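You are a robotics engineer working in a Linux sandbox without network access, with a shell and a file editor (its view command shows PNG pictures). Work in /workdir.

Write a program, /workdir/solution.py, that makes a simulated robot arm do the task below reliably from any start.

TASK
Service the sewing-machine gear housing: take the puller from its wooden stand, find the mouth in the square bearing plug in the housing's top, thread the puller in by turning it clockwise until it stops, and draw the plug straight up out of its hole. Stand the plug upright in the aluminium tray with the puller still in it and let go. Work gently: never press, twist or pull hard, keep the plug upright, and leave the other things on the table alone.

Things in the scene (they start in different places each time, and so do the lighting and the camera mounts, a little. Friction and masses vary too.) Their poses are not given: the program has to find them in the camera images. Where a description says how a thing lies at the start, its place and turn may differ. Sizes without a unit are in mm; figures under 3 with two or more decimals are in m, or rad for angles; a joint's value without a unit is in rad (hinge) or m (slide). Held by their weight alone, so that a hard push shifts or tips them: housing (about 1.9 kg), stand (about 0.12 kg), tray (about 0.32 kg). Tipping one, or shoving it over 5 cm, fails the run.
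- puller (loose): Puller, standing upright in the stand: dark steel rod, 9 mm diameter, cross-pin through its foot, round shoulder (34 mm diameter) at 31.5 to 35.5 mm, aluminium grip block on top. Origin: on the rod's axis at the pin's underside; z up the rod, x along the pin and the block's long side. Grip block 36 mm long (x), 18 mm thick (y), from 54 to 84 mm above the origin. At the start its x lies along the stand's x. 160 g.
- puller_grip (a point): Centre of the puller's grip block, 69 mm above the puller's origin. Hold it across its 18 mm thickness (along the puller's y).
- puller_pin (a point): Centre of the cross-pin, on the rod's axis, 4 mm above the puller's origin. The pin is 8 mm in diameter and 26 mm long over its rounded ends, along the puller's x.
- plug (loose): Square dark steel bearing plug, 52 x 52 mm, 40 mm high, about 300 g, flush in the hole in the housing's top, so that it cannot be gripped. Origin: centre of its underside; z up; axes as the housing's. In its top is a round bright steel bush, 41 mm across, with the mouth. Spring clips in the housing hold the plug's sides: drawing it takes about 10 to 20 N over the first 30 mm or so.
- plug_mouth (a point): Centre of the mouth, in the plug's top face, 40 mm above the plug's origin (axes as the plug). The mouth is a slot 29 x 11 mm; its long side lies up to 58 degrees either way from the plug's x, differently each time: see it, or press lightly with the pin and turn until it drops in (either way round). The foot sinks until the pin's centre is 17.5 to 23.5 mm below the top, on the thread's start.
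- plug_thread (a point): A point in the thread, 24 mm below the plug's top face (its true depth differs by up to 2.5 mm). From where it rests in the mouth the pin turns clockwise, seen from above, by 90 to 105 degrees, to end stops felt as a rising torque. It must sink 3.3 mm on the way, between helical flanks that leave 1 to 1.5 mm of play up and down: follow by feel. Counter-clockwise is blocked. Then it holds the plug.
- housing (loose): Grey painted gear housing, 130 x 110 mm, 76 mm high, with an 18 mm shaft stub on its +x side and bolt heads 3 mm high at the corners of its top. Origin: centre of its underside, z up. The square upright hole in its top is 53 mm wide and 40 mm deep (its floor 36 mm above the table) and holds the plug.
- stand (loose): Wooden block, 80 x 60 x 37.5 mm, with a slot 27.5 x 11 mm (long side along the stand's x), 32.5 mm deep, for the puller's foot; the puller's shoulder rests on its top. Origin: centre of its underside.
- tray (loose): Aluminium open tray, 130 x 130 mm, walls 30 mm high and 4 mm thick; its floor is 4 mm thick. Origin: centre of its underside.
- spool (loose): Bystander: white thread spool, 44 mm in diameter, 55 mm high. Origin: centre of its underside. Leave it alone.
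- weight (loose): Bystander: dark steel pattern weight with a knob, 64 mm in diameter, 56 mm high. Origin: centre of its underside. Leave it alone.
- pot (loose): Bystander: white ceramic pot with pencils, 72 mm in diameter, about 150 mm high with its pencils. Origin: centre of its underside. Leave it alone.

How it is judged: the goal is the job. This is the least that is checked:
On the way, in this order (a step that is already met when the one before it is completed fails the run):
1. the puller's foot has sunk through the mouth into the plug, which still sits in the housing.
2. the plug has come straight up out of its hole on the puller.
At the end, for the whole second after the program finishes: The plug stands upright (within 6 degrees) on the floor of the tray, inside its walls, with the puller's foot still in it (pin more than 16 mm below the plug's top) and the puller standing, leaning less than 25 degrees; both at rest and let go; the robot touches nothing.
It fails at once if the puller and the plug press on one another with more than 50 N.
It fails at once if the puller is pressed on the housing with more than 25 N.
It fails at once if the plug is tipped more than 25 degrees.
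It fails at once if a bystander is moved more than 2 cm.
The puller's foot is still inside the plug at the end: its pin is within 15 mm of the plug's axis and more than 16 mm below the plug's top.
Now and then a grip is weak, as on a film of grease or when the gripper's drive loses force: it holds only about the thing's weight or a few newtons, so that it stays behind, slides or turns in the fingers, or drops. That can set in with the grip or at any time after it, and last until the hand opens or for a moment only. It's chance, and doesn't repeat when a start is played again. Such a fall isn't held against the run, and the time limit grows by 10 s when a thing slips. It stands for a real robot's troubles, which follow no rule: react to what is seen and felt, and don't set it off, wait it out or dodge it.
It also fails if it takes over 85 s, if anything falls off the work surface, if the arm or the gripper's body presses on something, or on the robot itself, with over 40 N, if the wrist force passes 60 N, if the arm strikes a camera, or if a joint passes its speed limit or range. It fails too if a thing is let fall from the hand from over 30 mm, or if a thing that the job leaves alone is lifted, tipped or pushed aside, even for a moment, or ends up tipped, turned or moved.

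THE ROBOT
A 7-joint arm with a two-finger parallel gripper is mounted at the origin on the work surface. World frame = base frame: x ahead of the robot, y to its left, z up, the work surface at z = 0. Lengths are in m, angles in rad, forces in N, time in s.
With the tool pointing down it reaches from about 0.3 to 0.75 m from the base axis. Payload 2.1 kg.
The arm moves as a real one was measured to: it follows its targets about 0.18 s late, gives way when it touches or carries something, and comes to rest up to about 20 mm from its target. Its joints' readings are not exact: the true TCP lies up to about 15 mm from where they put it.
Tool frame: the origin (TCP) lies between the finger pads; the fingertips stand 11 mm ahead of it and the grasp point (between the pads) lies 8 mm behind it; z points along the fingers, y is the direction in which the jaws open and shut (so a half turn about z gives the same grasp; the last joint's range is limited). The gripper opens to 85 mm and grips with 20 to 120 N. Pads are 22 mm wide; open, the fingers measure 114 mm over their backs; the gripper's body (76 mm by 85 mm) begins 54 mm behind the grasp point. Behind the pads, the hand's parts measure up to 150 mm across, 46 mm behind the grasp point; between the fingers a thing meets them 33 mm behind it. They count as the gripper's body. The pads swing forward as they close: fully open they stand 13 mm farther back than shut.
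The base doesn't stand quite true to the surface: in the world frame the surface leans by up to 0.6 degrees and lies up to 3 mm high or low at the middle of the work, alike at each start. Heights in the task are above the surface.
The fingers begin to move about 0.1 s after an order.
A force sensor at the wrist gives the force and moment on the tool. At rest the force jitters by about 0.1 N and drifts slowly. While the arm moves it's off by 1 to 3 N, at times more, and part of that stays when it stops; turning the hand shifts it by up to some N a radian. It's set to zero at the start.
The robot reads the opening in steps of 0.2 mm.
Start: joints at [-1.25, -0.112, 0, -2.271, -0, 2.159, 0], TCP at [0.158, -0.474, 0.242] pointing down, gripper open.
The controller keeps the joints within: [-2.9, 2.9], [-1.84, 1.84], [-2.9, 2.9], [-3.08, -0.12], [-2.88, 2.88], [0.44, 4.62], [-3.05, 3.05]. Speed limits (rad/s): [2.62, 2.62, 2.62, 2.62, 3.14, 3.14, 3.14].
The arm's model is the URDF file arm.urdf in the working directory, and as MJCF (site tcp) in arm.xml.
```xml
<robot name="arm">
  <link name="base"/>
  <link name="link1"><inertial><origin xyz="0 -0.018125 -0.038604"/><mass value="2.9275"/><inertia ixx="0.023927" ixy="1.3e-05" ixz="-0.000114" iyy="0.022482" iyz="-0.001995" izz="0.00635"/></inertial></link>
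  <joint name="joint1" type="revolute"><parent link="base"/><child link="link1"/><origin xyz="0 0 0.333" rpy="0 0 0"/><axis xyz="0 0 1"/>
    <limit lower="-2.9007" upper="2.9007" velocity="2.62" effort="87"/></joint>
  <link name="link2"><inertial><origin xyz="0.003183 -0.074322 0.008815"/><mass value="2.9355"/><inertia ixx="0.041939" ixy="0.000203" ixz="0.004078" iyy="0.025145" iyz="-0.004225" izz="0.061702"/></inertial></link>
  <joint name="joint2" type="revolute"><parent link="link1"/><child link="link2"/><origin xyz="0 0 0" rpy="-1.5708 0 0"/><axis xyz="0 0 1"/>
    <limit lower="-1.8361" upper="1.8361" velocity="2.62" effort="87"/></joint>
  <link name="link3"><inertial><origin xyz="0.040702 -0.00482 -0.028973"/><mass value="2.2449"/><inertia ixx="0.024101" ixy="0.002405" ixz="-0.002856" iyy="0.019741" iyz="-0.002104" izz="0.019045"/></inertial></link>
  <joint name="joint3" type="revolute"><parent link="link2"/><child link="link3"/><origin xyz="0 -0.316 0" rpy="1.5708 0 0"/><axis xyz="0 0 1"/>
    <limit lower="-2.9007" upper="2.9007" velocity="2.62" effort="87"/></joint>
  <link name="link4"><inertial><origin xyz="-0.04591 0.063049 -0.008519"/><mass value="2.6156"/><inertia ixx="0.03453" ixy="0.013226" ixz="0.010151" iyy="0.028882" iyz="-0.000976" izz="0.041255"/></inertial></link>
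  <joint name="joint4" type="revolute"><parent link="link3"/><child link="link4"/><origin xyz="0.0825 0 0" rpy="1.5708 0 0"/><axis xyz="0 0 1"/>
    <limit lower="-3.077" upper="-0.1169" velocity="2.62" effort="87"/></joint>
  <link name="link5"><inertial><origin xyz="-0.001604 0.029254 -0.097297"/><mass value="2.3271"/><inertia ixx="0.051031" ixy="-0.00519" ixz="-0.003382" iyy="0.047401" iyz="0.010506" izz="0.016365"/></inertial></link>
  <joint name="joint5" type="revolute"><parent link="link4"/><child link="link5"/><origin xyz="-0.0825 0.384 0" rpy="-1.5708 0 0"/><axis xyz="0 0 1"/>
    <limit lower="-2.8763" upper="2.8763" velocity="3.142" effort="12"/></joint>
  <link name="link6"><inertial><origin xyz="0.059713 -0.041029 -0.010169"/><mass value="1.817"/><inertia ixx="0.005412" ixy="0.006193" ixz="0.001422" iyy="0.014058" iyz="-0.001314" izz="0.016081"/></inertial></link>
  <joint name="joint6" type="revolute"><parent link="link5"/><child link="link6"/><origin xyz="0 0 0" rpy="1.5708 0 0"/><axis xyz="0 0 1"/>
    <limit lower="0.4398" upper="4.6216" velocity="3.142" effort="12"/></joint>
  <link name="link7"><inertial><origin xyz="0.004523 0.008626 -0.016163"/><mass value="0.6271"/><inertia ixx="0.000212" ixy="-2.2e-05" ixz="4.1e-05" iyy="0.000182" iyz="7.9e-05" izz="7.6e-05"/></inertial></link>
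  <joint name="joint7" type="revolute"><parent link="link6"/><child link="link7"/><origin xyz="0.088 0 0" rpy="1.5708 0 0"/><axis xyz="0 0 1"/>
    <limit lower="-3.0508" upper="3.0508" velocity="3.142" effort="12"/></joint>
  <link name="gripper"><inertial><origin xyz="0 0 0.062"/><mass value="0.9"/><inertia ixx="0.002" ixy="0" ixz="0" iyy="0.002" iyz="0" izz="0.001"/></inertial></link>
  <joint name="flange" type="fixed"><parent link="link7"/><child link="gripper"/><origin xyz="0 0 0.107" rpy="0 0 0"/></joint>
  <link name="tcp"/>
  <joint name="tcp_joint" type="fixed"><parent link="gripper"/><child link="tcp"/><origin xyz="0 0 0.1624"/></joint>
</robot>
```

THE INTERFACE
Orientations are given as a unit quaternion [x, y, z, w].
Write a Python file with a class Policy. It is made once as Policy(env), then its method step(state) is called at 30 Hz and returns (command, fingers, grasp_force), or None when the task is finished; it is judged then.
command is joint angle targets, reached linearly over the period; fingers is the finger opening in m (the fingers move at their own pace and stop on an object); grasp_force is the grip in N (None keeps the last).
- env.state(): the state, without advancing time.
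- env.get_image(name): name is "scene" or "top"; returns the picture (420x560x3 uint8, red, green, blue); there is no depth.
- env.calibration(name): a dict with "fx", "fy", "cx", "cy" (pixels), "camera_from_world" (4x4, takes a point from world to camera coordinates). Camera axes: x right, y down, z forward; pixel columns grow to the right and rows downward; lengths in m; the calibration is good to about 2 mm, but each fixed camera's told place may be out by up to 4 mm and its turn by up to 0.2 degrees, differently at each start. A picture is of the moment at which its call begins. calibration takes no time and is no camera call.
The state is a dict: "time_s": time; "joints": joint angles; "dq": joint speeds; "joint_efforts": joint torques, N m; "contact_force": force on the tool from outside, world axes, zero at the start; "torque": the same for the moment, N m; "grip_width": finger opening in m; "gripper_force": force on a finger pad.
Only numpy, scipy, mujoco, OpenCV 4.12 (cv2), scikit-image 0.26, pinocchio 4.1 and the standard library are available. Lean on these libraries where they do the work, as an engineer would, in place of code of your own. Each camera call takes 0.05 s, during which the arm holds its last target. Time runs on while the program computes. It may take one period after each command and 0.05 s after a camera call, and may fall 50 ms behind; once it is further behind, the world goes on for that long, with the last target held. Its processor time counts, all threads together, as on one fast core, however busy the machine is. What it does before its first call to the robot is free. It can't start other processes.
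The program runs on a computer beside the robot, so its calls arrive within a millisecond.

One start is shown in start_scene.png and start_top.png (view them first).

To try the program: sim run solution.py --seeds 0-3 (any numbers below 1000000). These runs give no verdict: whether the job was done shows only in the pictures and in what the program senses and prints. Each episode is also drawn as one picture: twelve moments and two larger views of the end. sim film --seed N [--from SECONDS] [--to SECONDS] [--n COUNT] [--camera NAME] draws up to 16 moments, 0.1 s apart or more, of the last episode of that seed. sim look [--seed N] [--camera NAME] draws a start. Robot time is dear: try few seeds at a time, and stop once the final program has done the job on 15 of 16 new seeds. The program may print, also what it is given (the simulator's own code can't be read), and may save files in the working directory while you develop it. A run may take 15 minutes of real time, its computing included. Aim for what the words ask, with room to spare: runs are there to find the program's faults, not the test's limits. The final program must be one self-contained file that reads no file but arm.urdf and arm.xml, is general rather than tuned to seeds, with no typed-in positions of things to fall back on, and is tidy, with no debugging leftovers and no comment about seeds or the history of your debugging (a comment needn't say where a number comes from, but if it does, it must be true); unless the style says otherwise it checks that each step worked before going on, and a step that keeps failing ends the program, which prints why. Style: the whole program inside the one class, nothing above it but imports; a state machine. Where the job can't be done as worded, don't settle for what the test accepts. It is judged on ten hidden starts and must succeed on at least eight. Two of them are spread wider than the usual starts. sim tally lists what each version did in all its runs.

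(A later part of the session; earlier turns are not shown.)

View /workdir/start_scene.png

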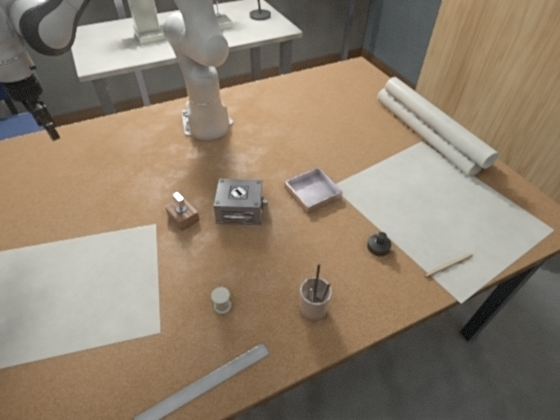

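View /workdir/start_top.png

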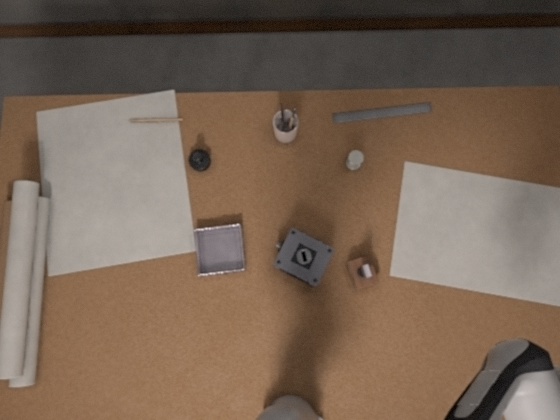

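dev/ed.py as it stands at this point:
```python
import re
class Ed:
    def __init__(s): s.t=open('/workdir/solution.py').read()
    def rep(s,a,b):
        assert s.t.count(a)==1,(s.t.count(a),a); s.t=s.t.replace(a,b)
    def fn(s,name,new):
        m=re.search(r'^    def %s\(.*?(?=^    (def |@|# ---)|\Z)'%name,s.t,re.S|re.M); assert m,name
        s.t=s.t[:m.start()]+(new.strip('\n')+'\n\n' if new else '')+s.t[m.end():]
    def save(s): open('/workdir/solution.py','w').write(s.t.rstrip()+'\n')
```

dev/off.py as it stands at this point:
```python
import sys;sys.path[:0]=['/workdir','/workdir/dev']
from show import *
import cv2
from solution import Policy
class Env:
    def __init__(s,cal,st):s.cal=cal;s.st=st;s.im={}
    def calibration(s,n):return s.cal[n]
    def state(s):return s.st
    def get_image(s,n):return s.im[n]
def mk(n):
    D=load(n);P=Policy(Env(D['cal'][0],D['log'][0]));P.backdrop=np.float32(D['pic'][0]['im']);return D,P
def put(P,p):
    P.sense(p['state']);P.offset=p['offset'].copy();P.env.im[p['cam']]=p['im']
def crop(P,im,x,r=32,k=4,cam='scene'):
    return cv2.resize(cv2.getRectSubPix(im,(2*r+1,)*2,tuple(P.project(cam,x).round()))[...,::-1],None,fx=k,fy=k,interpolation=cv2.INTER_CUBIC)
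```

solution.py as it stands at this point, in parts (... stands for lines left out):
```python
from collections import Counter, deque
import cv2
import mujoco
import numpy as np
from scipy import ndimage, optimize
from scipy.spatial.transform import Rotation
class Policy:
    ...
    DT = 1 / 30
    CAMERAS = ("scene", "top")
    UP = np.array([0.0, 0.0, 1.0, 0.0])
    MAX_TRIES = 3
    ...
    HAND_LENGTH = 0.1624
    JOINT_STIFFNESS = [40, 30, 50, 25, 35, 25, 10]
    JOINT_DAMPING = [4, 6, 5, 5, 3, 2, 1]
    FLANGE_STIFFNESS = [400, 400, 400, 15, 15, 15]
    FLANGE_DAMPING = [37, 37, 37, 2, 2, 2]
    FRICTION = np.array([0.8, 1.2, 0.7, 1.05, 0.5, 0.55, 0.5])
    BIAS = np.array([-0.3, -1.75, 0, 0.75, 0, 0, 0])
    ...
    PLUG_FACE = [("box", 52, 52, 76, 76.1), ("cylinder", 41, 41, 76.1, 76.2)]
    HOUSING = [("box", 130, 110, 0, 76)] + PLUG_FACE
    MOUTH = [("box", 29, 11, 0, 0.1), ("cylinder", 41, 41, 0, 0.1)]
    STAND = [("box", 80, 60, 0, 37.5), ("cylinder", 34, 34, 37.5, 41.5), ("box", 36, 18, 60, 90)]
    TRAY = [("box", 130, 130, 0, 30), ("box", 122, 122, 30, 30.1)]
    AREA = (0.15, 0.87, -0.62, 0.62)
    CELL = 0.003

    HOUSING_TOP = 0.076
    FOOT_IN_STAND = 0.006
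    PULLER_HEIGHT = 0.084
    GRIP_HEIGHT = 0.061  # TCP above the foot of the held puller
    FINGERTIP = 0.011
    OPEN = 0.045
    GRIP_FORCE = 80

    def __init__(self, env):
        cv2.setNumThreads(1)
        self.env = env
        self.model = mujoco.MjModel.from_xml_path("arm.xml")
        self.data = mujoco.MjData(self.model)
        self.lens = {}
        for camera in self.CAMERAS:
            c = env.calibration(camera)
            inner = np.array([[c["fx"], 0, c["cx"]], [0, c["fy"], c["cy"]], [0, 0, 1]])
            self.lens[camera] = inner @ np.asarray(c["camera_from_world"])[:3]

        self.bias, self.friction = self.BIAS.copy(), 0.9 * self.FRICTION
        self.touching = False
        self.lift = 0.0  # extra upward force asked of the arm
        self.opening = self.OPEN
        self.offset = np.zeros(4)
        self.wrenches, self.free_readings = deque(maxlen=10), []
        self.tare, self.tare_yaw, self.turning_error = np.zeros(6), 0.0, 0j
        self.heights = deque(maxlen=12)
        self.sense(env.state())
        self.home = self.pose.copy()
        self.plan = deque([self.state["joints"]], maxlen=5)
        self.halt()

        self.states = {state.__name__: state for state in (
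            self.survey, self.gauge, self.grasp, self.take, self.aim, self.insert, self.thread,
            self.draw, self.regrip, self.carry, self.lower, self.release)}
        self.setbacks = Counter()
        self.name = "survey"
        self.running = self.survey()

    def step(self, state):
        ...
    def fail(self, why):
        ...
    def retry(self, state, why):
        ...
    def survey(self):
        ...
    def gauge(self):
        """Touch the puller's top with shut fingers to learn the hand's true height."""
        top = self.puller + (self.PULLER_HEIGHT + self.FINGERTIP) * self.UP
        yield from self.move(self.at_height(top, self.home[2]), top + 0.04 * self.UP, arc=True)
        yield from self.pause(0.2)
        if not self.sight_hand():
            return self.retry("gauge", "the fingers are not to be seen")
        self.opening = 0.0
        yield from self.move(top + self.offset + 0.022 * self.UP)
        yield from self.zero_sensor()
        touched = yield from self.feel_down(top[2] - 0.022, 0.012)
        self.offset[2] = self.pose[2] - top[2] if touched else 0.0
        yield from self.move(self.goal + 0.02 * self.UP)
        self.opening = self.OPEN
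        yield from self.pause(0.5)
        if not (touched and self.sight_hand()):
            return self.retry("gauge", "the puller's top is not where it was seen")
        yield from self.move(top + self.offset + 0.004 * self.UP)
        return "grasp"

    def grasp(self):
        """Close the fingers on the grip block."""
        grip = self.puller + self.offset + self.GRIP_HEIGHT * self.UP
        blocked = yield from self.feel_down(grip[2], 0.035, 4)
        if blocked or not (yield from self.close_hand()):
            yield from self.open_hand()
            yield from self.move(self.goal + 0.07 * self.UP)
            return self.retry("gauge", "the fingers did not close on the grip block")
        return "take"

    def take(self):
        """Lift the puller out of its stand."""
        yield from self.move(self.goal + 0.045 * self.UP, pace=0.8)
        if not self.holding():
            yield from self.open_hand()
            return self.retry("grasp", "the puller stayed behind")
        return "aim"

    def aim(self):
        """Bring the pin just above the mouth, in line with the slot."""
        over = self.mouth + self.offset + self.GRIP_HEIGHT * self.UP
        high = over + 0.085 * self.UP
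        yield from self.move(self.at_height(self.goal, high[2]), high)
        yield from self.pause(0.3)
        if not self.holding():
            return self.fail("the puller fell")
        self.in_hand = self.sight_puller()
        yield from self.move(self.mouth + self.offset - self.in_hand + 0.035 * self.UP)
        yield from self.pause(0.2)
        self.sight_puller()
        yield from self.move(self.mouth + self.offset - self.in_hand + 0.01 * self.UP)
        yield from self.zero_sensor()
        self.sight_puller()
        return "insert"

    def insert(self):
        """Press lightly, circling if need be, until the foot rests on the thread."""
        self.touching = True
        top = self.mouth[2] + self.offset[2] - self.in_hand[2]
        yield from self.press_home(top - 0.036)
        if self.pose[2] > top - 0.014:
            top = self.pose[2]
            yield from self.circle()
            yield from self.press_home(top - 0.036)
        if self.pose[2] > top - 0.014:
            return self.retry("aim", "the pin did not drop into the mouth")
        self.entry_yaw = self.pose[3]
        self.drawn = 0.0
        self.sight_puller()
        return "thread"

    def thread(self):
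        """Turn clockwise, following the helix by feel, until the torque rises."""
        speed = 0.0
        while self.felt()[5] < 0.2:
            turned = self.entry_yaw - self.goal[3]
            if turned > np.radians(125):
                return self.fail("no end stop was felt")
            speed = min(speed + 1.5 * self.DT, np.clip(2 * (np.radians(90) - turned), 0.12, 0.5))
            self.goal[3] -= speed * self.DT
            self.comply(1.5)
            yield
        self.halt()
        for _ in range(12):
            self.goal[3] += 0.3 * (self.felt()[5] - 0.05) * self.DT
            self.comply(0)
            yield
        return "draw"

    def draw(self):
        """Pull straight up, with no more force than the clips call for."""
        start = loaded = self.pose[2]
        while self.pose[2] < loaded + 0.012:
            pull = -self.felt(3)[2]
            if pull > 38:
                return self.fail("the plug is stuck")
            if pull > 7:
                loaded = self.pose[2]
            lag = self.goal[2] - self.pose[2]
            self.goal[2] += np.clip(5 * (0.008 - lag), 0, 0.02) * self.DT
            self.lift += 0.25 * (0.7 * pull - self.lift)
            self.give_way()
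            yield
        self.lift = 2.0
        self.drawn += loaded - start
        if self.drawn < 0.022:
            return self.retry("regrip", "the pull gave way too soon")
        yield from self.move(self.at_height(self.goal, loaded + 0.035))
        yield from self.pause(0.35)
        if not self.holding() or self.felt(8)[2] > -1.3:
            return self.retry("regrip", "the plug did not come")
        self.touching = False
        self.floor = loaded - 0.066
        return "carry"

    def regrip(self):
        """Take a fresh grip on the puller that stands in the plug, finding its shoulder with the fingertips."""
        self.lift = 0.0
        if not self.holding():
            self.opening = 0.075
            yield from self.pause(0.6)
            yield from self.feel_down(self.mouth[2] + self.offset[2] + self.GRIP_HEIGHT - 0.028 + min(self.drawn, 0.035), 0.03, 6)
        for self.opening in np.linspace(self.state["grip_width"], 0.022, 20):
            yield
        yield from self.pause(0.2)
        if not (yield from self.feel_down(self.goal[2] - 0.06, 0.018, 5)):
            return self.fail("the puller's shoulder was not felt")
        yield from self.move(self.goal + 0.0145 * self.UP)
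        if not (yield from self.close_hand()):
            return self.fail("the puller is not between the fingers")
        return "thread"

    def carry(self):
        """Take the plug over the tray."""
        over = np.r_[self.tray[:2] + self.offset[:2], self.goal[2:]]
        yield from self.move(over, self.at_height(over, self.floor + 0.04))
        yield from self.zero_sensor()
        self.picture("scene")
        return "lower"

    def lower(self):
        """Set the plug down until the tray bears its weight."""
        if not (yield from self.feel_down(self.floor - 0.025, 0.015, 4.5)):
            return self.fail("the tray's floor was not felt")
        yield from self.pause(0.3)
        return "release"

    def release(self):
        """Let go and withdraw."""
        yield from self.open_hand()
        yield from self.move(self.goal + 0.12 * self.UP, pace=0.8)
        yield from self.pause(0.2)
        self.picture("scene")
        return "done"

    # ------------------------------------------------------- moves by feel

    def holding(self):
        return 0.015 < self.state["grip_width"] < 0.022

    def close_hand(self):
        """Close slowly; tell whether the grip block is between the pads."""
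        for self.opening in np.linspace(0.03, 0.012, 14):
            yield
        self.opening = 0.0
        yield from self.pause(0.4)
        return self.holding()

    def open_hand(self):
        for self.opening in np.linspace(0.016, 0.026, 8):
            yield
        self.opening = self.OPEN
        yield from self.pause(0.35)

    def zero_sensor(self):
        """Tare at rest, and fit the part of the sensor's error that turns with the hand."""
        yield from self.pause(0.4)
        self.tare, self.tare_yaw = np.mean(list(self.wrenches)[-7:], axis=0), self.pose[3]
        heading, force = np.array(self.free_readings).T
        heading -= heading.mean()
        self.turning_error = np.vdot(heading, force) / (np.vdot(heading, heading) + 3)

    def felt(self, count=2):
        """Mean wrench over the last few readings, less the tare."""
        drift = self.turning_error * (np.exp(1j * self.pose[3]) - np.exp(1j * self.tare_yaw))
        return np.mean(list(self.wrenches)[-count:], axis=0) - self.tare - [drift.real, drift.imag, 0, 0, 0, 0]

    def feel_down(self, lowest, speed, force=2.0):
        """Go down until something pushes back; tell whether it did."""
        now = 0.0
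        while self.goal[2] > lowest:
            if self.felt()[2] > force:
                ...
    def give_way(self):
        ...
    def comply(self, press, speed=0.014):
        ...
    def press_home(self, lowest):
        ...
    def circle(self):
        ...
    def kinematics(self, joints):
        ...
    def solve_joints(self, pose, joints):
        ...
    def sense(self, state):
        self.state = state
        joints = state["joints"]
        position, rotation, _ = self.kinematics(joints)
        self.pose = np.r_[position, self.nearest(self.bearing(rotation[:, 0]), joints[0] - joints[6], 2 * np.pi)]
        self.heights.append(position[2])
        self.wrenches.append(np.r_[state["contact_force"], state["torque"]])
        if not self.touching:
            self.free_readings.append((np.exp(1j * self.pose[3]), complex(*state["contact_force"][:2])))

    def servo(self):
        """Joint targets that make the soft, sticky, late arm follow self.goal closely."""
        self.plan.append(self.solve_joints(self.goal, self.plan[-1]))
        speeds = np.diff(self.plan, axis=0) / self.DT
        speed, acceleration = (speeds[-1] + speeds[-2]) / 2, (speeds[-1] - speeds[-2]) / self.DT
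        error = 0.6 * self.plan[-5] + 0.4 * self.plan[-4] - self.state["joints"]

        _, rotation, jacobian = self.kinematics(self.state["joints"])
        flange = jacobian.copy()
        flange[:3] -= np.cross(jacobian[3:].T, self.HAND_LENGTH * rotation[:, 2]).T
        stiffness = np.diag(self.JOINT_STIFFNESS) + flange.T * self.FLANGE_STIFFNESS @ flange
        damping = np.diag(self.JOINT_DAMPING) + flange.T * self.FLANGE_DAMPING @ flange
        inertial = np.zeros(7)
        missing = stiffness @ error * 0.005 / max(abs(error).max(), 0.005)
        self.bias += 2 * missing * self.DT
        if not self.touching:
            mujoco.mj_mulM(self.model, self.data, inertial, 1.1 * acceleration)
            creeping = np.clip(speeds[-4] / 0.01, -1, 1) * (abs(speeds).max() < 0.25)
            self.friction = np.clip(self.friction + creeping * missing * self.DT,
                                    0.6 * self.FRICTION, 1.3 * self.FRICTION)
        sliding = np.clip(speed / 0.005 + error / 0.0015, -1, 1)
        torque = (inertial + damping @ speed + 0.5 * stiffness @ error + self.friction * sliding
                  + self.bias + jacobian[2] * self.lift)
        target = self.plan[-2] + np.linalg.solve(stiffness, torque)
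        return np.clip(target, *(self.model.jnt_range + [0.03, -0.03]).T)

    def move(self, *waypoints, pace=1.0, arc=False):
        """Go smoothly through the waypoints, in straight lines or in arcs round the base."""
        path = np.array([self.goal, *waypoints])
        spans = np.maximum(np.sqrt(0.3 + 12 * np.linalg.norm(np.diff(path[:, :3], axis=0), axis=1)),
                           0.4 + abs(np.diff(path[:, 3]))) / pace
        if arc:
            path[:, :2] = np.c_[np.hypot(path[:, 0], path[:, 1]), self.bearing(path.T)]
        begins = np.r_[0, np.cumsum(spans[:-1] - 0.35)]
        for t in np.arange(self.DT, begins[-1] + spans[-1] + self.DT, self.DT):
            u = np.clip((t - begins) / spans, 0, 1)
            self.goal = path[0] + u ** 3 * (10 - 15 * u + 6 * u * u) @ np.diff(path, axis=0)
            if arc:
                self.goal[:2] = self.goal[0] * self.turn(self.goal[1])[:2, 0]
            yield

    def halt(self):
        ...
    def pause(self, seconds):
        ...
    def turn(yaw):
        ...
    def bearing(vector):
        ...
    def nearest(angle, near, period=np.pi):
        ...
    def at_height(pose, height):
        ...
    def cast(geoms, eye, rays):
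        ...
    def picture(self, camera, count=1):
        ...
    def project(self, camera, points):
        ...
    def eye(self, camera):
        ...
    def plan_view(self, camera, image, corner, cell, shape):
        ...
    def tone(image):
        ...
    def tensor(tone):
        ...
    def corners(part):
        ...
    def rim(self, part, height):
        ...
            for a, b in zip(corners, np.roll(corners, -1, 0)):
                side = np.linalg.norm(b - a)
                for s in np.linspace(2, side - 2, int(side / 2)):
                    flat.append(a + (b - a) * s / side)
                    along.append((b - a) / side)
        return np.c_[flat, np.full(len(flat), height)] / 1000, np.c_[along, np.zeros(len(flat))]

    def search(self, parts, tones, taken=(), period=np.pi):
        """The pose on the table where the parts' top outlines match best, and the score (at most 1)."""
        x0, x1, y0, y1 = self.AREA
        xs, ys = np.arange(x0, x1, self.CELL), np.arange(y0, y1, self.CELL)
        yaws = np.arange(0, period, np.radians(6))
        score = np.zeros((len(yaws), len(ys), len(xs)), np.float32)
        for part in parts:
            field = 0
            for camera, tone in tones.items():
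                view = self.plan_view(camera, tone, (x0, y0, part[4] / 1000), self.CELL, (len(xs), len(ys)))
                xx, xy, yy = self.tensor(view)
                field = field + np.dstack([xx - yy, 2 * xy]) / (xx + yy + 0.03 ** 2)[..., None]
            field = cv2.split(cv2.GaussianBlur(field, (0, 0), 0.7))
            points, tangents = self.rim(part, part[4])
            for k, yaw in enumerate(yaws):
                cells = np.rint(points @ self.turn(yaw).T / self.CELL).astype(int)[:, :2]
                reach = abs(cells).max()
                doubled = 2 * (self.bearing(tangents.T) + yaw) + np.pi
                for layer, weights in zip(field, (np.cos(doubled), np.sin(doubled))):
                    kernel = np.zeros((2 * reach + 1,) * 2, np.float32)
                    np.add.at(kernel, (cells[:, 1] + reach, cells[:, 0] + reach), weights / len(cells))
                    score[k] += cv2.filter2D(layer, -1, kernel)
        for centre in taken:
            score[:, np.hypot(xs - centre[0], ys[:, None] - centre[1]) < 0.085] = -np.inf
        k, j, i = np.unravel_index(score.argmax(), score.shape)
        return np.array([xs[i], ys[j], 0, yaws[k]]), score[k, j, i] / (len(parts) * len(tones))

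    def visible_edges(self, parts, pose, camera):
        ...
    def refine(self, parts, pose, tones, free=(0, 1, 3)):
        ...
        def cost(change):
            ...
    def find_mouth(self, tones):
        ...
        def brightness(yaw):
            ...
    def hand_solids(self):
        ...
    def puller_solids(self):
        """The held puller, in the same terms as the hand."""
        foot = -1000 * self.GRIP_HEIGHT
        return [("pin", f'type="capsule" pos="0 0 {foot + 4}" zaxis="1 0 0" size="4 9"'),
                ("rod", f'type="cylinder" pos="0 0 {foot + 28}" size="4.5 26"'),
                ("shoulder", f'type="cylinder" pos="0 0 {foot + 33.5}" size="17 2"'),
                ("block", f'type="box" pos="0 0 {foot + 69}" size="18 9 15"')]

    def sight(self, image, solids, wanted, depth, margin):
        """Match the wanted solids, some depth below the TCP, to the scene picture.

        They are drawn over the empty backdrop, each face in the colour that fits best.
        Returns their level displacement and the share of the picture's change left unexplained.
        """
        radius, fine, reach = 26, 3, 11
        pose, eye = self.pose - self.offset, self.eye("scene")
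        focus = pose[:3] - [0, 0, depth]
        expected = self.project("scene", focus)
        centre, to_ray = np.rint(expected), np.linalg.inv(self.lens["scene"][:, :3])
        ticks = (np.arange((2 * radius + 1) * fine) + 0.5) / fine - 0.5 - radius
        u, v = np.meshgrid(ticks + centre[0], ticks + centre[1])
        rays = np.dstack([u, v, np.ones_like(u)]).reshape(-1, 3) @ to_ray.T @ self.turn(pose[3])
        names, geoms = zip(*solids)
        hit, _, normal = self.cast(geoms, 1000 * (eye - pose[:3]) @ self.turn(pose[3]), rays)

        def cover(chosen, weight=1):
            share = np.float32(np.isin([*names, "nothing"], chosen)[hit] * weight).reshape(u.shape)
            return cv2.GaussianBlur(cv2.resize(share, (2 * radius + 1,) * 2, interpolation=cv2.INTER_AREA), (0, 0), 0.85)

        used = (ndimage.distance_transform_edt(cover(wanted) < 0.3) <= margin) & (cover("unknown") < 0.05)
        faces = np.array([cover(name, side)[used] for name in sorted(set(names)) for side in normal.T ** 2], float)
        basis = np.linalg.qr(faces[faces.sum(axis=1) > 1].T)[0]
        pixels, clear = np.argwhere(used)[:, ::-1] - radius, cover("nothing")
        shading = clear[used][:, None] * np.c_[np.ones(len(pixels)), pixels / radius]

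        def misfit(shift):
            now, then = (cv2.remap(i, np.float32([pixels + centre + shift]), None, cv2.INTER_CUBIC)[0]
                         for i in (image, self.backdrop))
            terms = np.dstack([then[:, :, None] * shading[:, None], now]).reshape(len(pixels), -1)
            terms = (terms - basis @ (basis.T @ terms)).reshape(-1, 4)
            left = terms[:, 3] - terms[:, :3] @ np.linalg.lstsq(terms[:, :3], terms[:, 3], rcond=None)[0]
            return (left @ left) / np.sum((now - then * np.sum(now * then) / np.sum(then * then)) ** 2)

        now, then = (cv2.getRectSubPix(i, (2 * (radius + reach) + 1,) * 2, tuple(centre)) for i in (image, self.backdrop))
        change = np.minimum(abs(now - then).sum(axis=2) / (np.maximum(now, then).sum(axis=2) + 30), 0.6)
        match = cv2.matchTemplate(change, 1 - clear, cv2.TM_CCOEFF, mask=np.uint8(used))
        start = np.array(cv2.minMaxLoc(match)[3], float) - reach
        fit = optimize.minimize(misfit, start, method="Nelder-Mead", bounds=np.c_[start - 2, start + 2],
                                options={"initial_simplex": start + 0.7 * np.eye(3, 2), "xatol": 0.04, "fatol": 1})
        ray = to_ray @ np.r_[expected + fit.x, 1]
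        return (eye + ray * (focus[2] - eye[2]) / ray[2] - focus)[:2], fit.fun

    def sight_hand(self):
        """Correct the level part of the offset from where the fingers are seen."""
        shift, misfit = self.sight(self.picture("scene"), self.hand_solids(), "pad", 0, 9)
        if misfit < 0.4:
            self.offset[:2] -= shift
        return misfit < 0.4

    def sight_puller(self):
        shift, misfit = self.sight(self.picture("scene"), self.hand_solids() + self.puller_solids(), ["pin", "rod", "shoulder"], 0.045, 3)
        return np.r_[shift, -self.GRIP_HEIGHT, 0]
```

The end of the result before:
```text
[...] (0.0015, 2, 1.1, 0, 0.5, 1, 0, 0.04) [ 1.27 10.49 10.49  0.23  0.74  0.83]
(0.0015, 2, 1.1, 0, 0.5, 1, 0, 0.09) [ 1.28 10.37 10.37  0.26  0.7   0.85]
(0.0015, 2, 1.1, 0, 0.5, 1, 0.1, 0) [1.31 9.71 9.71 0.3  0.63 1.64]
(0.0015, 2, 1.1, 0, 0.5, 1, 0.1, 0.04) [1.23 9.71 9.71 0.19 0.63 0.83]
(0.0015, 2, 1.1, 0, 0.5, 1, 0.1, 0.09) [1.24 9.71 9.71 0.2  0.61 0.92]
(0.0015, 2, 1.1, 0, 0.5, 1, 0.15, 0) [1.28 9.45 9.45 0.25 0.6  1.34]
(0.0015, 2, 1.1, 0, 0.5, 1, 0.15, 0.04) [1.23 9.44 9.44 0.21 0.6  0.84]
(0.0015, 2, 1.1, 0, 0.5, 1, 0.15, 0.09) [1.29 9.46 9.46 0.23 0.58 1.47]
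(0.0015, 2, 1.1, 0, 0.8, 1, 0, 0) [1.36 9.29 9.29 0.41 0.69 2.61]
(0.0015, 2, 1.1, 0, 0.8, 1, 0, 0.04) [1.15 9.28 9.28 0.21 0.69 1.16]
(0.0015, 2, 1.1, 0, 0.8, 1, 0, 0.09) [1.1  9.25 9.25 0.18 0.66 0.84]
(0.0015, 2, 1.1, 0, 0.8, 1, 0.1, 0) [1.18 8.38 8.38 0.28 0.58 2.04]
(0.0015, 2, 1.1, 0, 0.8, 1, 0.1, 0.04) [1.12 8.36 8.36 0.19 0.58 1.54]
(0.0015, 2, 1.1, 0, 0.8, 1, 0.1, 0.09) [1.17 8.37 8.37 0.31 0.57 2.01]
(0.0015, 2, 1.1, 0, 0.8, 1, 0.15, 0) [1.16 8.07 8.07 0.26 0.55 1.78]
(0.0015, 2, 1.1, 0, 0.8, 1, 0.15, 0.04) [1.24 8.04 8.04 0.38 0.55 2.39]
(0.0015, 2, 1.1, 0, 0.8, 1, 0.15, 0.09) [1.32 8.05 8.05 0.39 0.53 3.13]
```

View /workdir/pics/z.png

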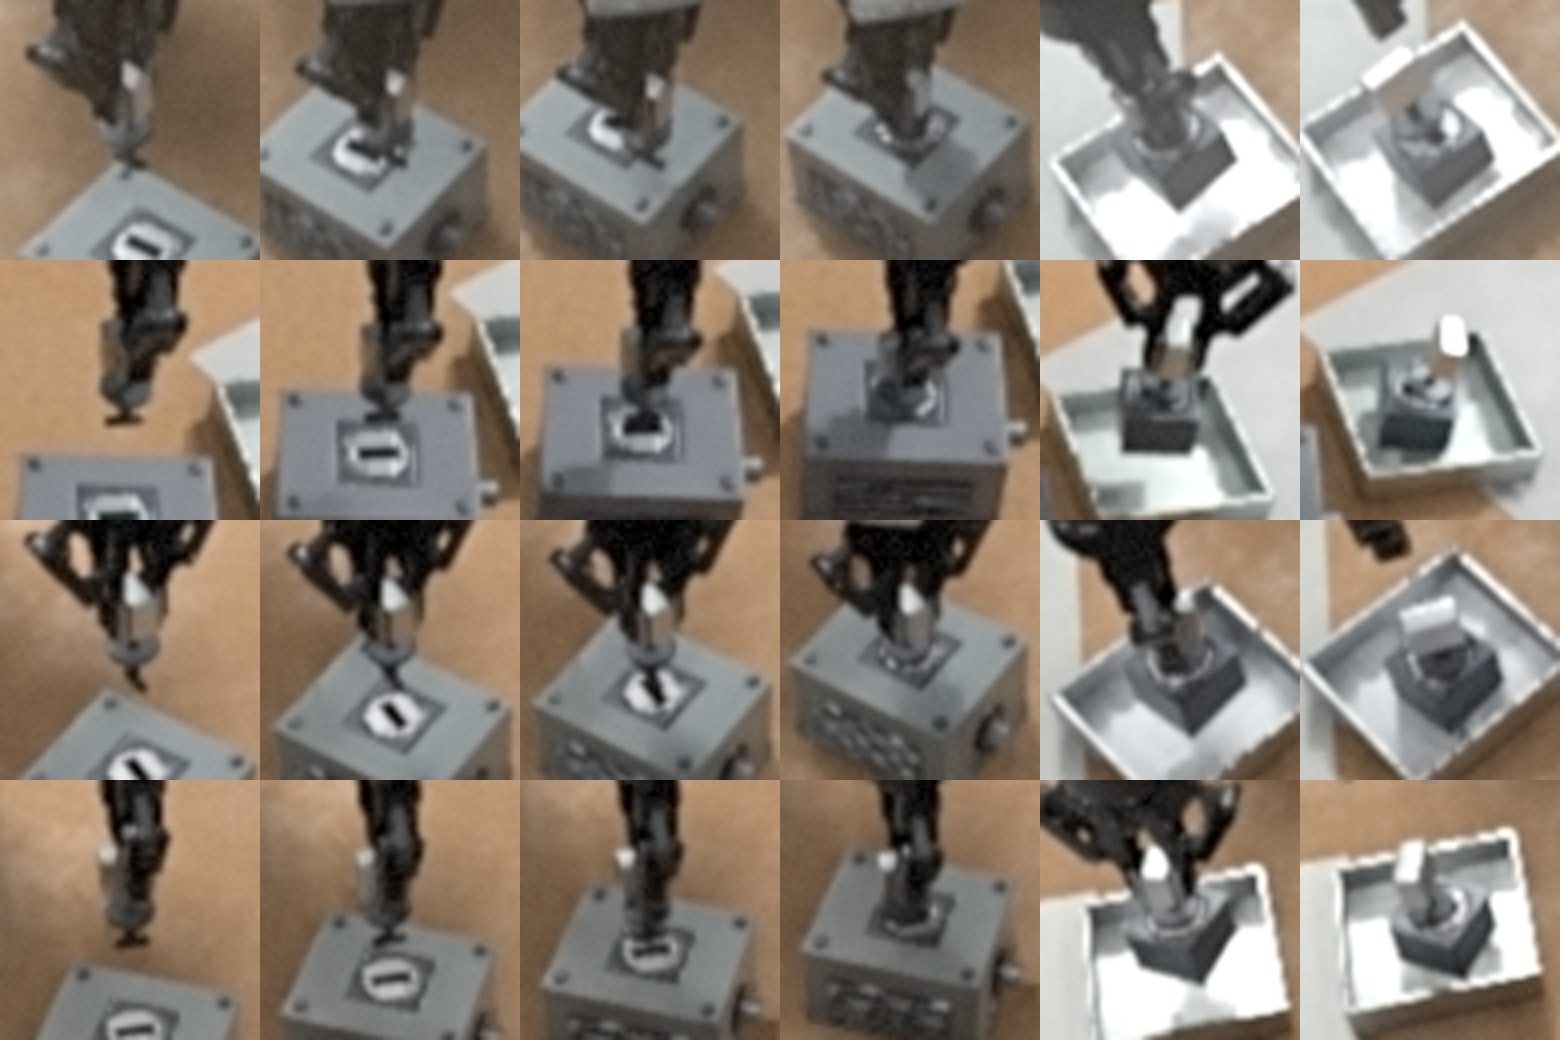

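```bash
cd /workdir; cat > dev/m2.py <<'E'
from ed import *
e=Ed()
e.rep("""        match = cv2.matchTemplate(change, 1 - clear, cv2.TM_CCOEFF, mask=np.uint8(used))
        start = np.array(cv2.minMaxLoc(match)[3], float) - reach
""","""        match = np.nan_to_num(cv2.matchTemplate(change, 1 - clear, cv2.TM_CCOEFF_NORMED, mask=np.uint8(used)))
        likely = np.argwhere(match >= np.quantile(match, 0.8))
        start = min(likely, key=lambda at: misfit(at[::-1] - reach) - 0.5 * match[tuple(at)])[::-1] - float(reach)
""")
e.rep("""        inertial = np.zeros(7)
        missing""","""        inertial = np.zeros(7)
        if self.gliding:
            mujoco.mj_mulM(self.model, self.data, inertial, 1.1 * acceleration)

        missing""")
e.rep("""            mujoco.mj_mulM(self.model, self.data, inertial, 1.1 * acceleration)
            creeping""","            creeping")
e.rep("""        sliding = np.clip(speed / 0.005 + error / 0.0015, -1, 1)
""","""        coming = error + 0.06 * (speeds[-4] - self.state["dq"])
        sliding = np.clip(speed / 0.005 + coming / 0.0015, -1, 1)
""")
e.rep("0.5 * stiffness @ error +","0.5 * stiffness @ coming +")
e.rep("        self.touching = False\n        self.lift = 0.0  #","        self.touching = self.gliding = False\n        self.lift = 0.0  #")
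e.rep("""        for t in np.arange(self.DT, begins""","""        self.gliding = True
        for t in np.arange(self.DT, begins""")
e.rep("""[:2, 0]
            yield
""","""[:2, 0]
            yield
        self.gliding = False
""")
e.rep("        self.heights = deque(maxlen=12)\n","")
e.rep("        self.heights.append(position[2])\n","""        if self.holding():
            self.last_held = self.pose - self.offset
""")
e.rep("deque(maxlen=10), []","deque(maxlen=12), []")
e.rep("self.lower, self.release)}","self.lower, self.release, self.inspect, self.fetch_plug)}")
e.rep("    AREA = (",'''    PLUG = [("box", 52, 52, 0, 40)]
    AREA = (''')
e.rep("    OPEN = 0.045\n","    CLEAR = 0.17  # loads travel at this height, above everything on the table\n    OPEN, WIDE_OPEN = 0.045, 0.08\n")
e.rep("""        return "take"
""","""        self.foot = -self.GRIP_HEIGHT * self.UP
        return "take"
""")
e.fn('take','''
    def take(self):
        """Lift the puller out of its stand."""
        start = self.goal.copy()
        self.lift = 1.5
        for _ in self.move(start + 0.045 * self.UP):
            if not self.firm() and self.goal[2] < start[2] + 0.022:
                self.halt()
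                self.lift = 0.0
                yield from self.feel_down(start[2], 0.02, 4)
                yield from self.open_hand(self.OPEN)
                yield from self.move(start)
                return self.retry("grasp", "the grip is weak")
            yield
        yield from self.pause(0.15)
        if not self.holding():
            self.lift, self.opening = 0.0, self.OPEN
            return self.retry("gauge", "the puller stayed behind")
        return "aim"
''')
e.rep("            yield from self.open_hand()\n            yield from self.move(self.goal + 0.07","            yield from self.open_hand(self.OPEN)\n            yield from self.move(self.goal + 0.07")
e.fn('aim','''
    def aim(self):
        """Bring the pin just above the mouth, in line with the slot."""
        high = self.at_height(self.mouth, self.CLEAR) + self.offset - self.foot
        yield from self.move(self.at_height(self.goal, high[2]), high)
        self.touching = False
        yield from self.pause(0.25)
        if not self.holding():
            return self.fail("the puller fell")
        if not self.sight_puller():
            return self.retry("aim", "the puller is not to be seen in the hand")
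        # A puller that is seen far from where it should be may have slid down in the fingers.
        gap = 0.01 if np.linalg.norm(self.foot[:2]) < 0.006 else 0.035
        yield from self.move(self.mouth + self.offset - self.foot + gap * self.UP)
        yield from self.zero_sensor()
        return "insert"
''')
e.fn('insert','''
    def insert(self):
        """Press lightly, circling if need be, until the foot rests on the thread."""
        self.touching = True
        top = (self.mouth + self.offset - self.foot)[2]
        sunk = yield from self.sink(top)
        if not sunk and self.holding() and abs(self.pose[2] - top) < 0.006:
            top = self.pose[2]
            yield from self.circle()
            sunk = yield from self.sink(top)
        if not self.holding():
            return self.fail("the puller fell")
        if not sunk:
            self.foot[2] = (self.mouth + self.offset - self.pose)[2]
            return self.retry("aim", "the pin did not drop into the mouth")
        self.entry_yaw, self.drawn = self.pose[3], 0.0
        if not self.firm() or abs(self.pose[2] - self.seat_height()) > 0.008:
            return self.retry("regrip", "the puller is slipping in the fingers")
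        return "thread"
''')
e.fn('thread','''
    def thread(self):
        """Turn clockwise, following the helix by feel, until the torque rises."""
        speed, turned = 0.0, self.entry_yaw - self.goal[3]
        while self.felt()[5] < (0.2 if turned > np.radians(80) else 0.4):
            turned = self.entry_yaw - self.goal[3]
            if turned > np.radians(130):
                return self.fail("no end stop was felt")
            if not self.firm():
                return self.retry("regrip", "the grip is weak")
            speed = min(speed + 1.5 * self.DT, np.clip(2 * (np.radians(92) - turned), 0.16, 0.55))
            self.goal[3] -= speed * self.DT
            self.comply(1.5)
            yield
        self.halt()
        for _ in self.pause(0.4):
            self.goal[3] += 0.3 * (self.felt()[5] - 0.05) * self.DT
            self.comply(0)
            yield
        if turned < np.radians(80):
            return self.retry("regrip", "the thread binds before its end")
        return "draw"
''')
e.fn('draw','''
    def draw(self):
        """Pull straight up, with no more force than the clips call for."""
        start = loaded = self.pose[2]
        while self.pose[2] < loaded + 0.012:
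            pull = -self.felt(3)[2]
            if pull > 38:
                return self.fail("the plug is stuck")
            if pull > 7:
                loaded = self.pose[2]
            if not self.firm() and self.drawn + loaded - start < 0.03:
                self.drawn += loaded - start
                return self.retry("regrip", "the grip is weak")
            lag = self.goal[2] - self.pose[2]
            self.goal[2] += (np.clip(5 * (0.009 - lag), 0, 0.02) + 10 * max(0, -lag)) * self.DT
            self.lift = min(self.lift + 0.4, 1.5 + 0.7 * max(pull, 0))
            self.give_way()
            yield
        self.drawn += loaded - start
        if self.drawn < 0.02:
            return self.retry("regrip", "the pull gave way too soon")
        self.lift = 3.5
        yield from self.pause(0.45)
        if not self.holding() or self.felt(10)[2] > -1.3:
            return self.retry("regrip", "the plug did not come")
        self.plug_yaw = self.housing[3]
        return "carry"
''')
e.fn('regrip','''
    def regrip(self):
        """Take a fresh grip on the puller that stands in the housing."""
        self.halt()
        self.lift = 0.0
        for _ in self.pause(0.4):
            self.comply(1.5)
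            yield
        if not self.holding():
            self.opening = self.WIDE_OPEN
            yield from self.pause(0.7)
            yield from self.feel_down(self.seat_height() + min(self.drawn, 0.033) - 0.005, 0.03, 6)
        if not (yield from self.grip_by_shoulder()):
            return self.fail("the puller could not be gripped again")
        return "thread"
''')
e.fn('carry','''
    def carry(self):
        """Take the plug over the tray."""
        over = np.r_[self.tray[:2], self.CLEAR + self.FOOT_IN_PLUG, self.goal[3]] + self.offset - self.foot
        low = over - (self.CLEAR - 0.045) * self.UP
        for target in (self.at_height(self.goal, over[2]), over, low):
            yield from self.move(target)
            self.touching = False
            if not self.holding():
                return self.retry("inspect", "the plug fell")
        yield from self.zero_sensor()
        return "lower"
''')
e.rep("    PULLER_HEIGHT","    FOOT_IN_PLUG = 0.012\n    TRAY_FLOOR = 0.004\n    PULLER_HEIGHT")
e.fn('lower','''
    def lower(self):
        """Set the plug down until the tray bears its weight."""
        floor = self.TRAY_FLOOR + self.FOOT_IN_PLUG + (self.offset - self.foot)[2]
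        landed = ((yield from self.feel_down(floor + 0.01, 0.03, 4))
                  or (yield from self.feel_down(floor - 0.02, 0.01, 4)))
        if not self.holding():
            return self.retry("inspect", "the plug fell")
        if not landed:
            return self.fail("the tray's floor was not felt")
        self.lift = 0.0
        for _ in self.pause(0.4):
            self.comply(4.5)
            yield
        return "release"
''')
e.fn('release','''
    def release(self):
        """Let go slowly, so that the puller settles in its thread."""
        yield from self.open_hand(self.WIDE_OPEN)
        return "inspect"

    def inspect(self):
        """Withdraw and see where the plug stands."""
        tones = yield from self.stand_back()
        found = [self.search(self.PLUG, tones, period=np.pi / 2, near=self.last_held, level=level)
                 for level in (self.TRAY_FLOOR / 2, self.HOUSING_TOP - 0.003)]
        rough, score = max(found, key=lambda result: result[1])
        if score < 0.35:
            return self.fail("the plug is not seen standing upright")
        self.plug = self.refine(self.PLUG, rough, tones)
        if abs((self.plug - self.tray)[:3] @ self.turn(self.tray[3])).max() < 0.04:
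            print("The plug stands in the tray.")
            return "done"
        return self.retry("fetch_plug", "the plug stands outside the tray")

    def fetch_plug(self):
        """Pick up, by its puller, a plug that has fallen and stayed upright."""
        spin = self.nearest(self.plug[3] - self.plug_yaw, 0, np.pi / 2)
        self.plug_yaw += spin
        grip = np.r_[self.plug[:3], self.last_held[3] + spin] + (self.FOOT_IN_PLUG + self.GRIP_HEIGHT) * self.UP
        above = grip + self.offset + 0.07 * self.UP
        yield from self.move(self.at_height(above, self.home[2]), above, arc=True)
        yield from self.zero_sensor()
        self.sight_hand()
        yield from self.move(grip + self.offset + 0.04 * self.UP)
        blocked = yield from self.feel_down((grip + self.offset)[2] - 0.005, 0.03, 4)
        if blocked or not (yield from self.grip_by_shoulder()):
            return self.retry("inspect", "the puller could not be gripped")
        self.lift = 4.5
        yield from self.move(self.goal + 0.012 * self.UP)
        yield from self.pause(0.3)
        if self.felt(8)[2] > -3:
            return self.fail("the plug no longer hangs on the puller")
        return "carry"
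''')
e.rep("    def close_hand(self):",'''    def firm(self):
        return self.holding() and self.state["gripper_force"] > 0.8 * self.GRIP_FORCE

    def seat_height(self):
        """About where the hand is when the puller rests on the thread's start."""
        return self.mouth[2] + self.offset[2] + self.GRIP_HEIGHT - 0.0255

    def stand_back(self):
        """Get out of the cameras' way and take a picture with each."""
        self.lift, self.opening = 0.0, self.WIDE_OPEN
        yield from self.move(self.at_height(self.goal, self.home[2]), self.home, arc=True)
        self.touching = False
        return {camera: self.tone(self.picture(camera)) for camera in self.CAMERAS}

    def grip_by_shoulder(self):
        """Slide down the loosely held block until the fingertips meet the shoulder, then grip above it."""
        yield from self.open_hand(0.022)
        if not (yield from self.feel_down(self.goal[2] - 0.06, 0.016, 4.5)):
            return False
        yield from self.move(self.goal + 0.0145 * self.UP)
        self.foot[2] = -self.GRIP_HEIGHT
        return (yield from self.close_hand())

    def close_hand(self):''')
e.fn('close_hand','''
    def close_hand(self):
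        """Close slowly; tell whether the grip block is between the pads."""
        for self.opening in np.arange(min(self.opening, 0.03), 0.012, -0.04 * self.DT):
            yield
        self.opening = 0.0
        yield from self.pause(0.3)
        return self.holding()
''')
e.fn('open_hand','''
    def open_hand(self, opening):
        """Bring the fingers slowly to an opening."""
        now = self.state["grip_width"]
        for self.opening in np.linspace(now, opening, 2 + int(abs(opening - now) / 0.06 / self.DT)):
            yield
        yield from self.pause(0.3)
''')
e.fn('press_home','''
    def sink(self, top):
        """Go down until the foot bears on something; tell whether it passed freely into the mouth.

        top is the hand's height when the foot is level with the plug's top.
        """
        free, lowest = 0.0, top
        while self.felt(12)[2] < 2.7:
            if self.pose[2] < top - 0.045:
                break
            if self.pose[2] < lowest:
                free += (lowest - self.pose[2]) * (self.felt()[2] < 2)
                lowest = self.pose[2]
            self.comply(5)
            yield
        return free > 0.01 and lowest < top - 0.015
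''')
e.fn('sight_puller','''
    def sight_puller(self):
        """Find the held puller's foot, taking its height as known."""
        shift, misfit = self.sight(self.picture("scene", 2), self.hand_solids() + self.puller_solids(),
                                   ["pin", "rod", "shoulder"], -self.foot[2] - 0.016, 3)
        if misfit < 0.4:
            self.foot[:2] = shift
        return misfit < 0.4
''')
e.rep("foot = -1000 * self.GRIP_HEIGHT","foot = 1000 * self.foot[2]")
e.rep('''taken=(), period=np.pi):
        """The pose on the table where the parts' top outlines match best, and the score (at most 1)."""
        x0, x1, y0, y1 = self.AREA
''','''taken=(), period=np.pi, near=None, level=0.0):
        """The pose on a level where the parts' top outlines match best, and the score (at most 1)."""
        x0, x1, y0, y1 = self.AREA if near is None else np.repeat(near[:2], 2) + [-0.15, 0.15, -0.15, 0.15]
''')
e.rep("                view = self.plan_view(camera, tone, (x0, y0, part[4] / 1000), self.CELL, (len(xs), len(ys)))\n                xx, xy, yy = self.tensor(view)","                corner = (x0, y0, level + part[4] / 1000)\n                xx, xy, yy = self.tensor(self.plan_view(camera, tone, corner, self.CELL, (len(xs), len(ys))))")
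e.rep("ys[j], 0, yaws[k]]","ys[j], level, yaws[k]]")
e.save()
E
python3 dev/m2.py; sed -i "s/'in_hand'/'foot','plug'/" dev/wrap.py
cat > dev/t5.py <<'E'
from off import *
import time
for n in sys.argv[1:]:
    D,P=mk(n);T=[l for l in D['log'] if l['name']=='thread'];m=D['vars'][-1]['mouth']
    if T:print(n,'truth',(m+T[0]['offset']-T[0]['pose'])[:2]*1e3)
    for p in D['pic']:
        put(P,p);P.foot=-.061*P.UP;t=time.time()
        if p['name']=='aim':s,c=P.sight(P.picture('scene'),P.hand_solids()+P.puller_solids(),["pin","rod","shoulder"],.045,3)
        elif p['name']=='gauge':s,c=P.sight(P.picture('scene'),P.hand_solids(),"pad",0,9)
        else:continue
        print('   ',p['name'],'%.0f'%(p['pose'][2]*1e3),s*1e3,'%.2f %.3f'%(c,time.time()-t))
E
OMP_NUM_THREADS=1 python3 dev/t5.py 0 1 2 3
```

```text
0 truth [-1.2 -2.4]
    gauge 141 [-8.9 -0.4] 0.04 0.047
    gauge 131 [-8.3  9. ] 0.03 0.041
    aim 232 [26.2 -0.6] 0.15 0.029
    aim 182 [-1.4 -2.4] 0.11 0.028
    aim 157 [-1.4 -3.2] 0.06 0.029
    aim 229 [25.3  2. ] 0.13 0.027
    aim 182 [-1.5 -0.6] 0.08 0.028
    aim 159 [-1.7 -0.8] 0.07 0.027
    aim 230 [-7.6  0.1] 0.16 0.029
    aim 182 [-6.6 -0.3] 0.04 0.029
    aim 159 [-6.3 -1.1] 0.05 0.028
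    aim 230 [-1.8 -0.4] 0.13 0.029
    aim 183 [-4.5 -0.7] 0.07 0.029
    aim 159 [-8.1 -1.1] 0.06 0.029
1 truth [-1.8 -1.4]
    gauge 141 [7.2 7.5] 0.07 0.059
    gauge 134 [-13.1  -1.7] 0.06 0.051
    aim 235 [-4.  -1.3] 0.06 0.031
    aim 184 [-3.7 -1.9] 0.06 0.030
    aim 159 [-2.7 -3.1] 0.08 0.030
2 truth [0.1 1.1]
    gauge 141 [-1.9 -2.5] 0.05 0.046
    gauge 131 [-9.5  8.7] 0.05 0.046
    aim 233 [-0.3  1. ] 0.07 0.029
    aim 182 [-1.   0.5] 0.05 0.028
    aim 157 [-1.5  0.2] 0.07 0.028
3 truth [ 1.8 -0.7]
    gauge 141 [-1.4 -3.6] 0.05 0.050
    gauge 131 [-8.9  6.7] 0.05 0.046
    aim 231 [ 1.9 -0.7] 0.06 0.029
    aim 182 [-1.  -0.1] 0.09 0.029
    aim 157 [ 1.3 -1.1] 0.07 0.028
```

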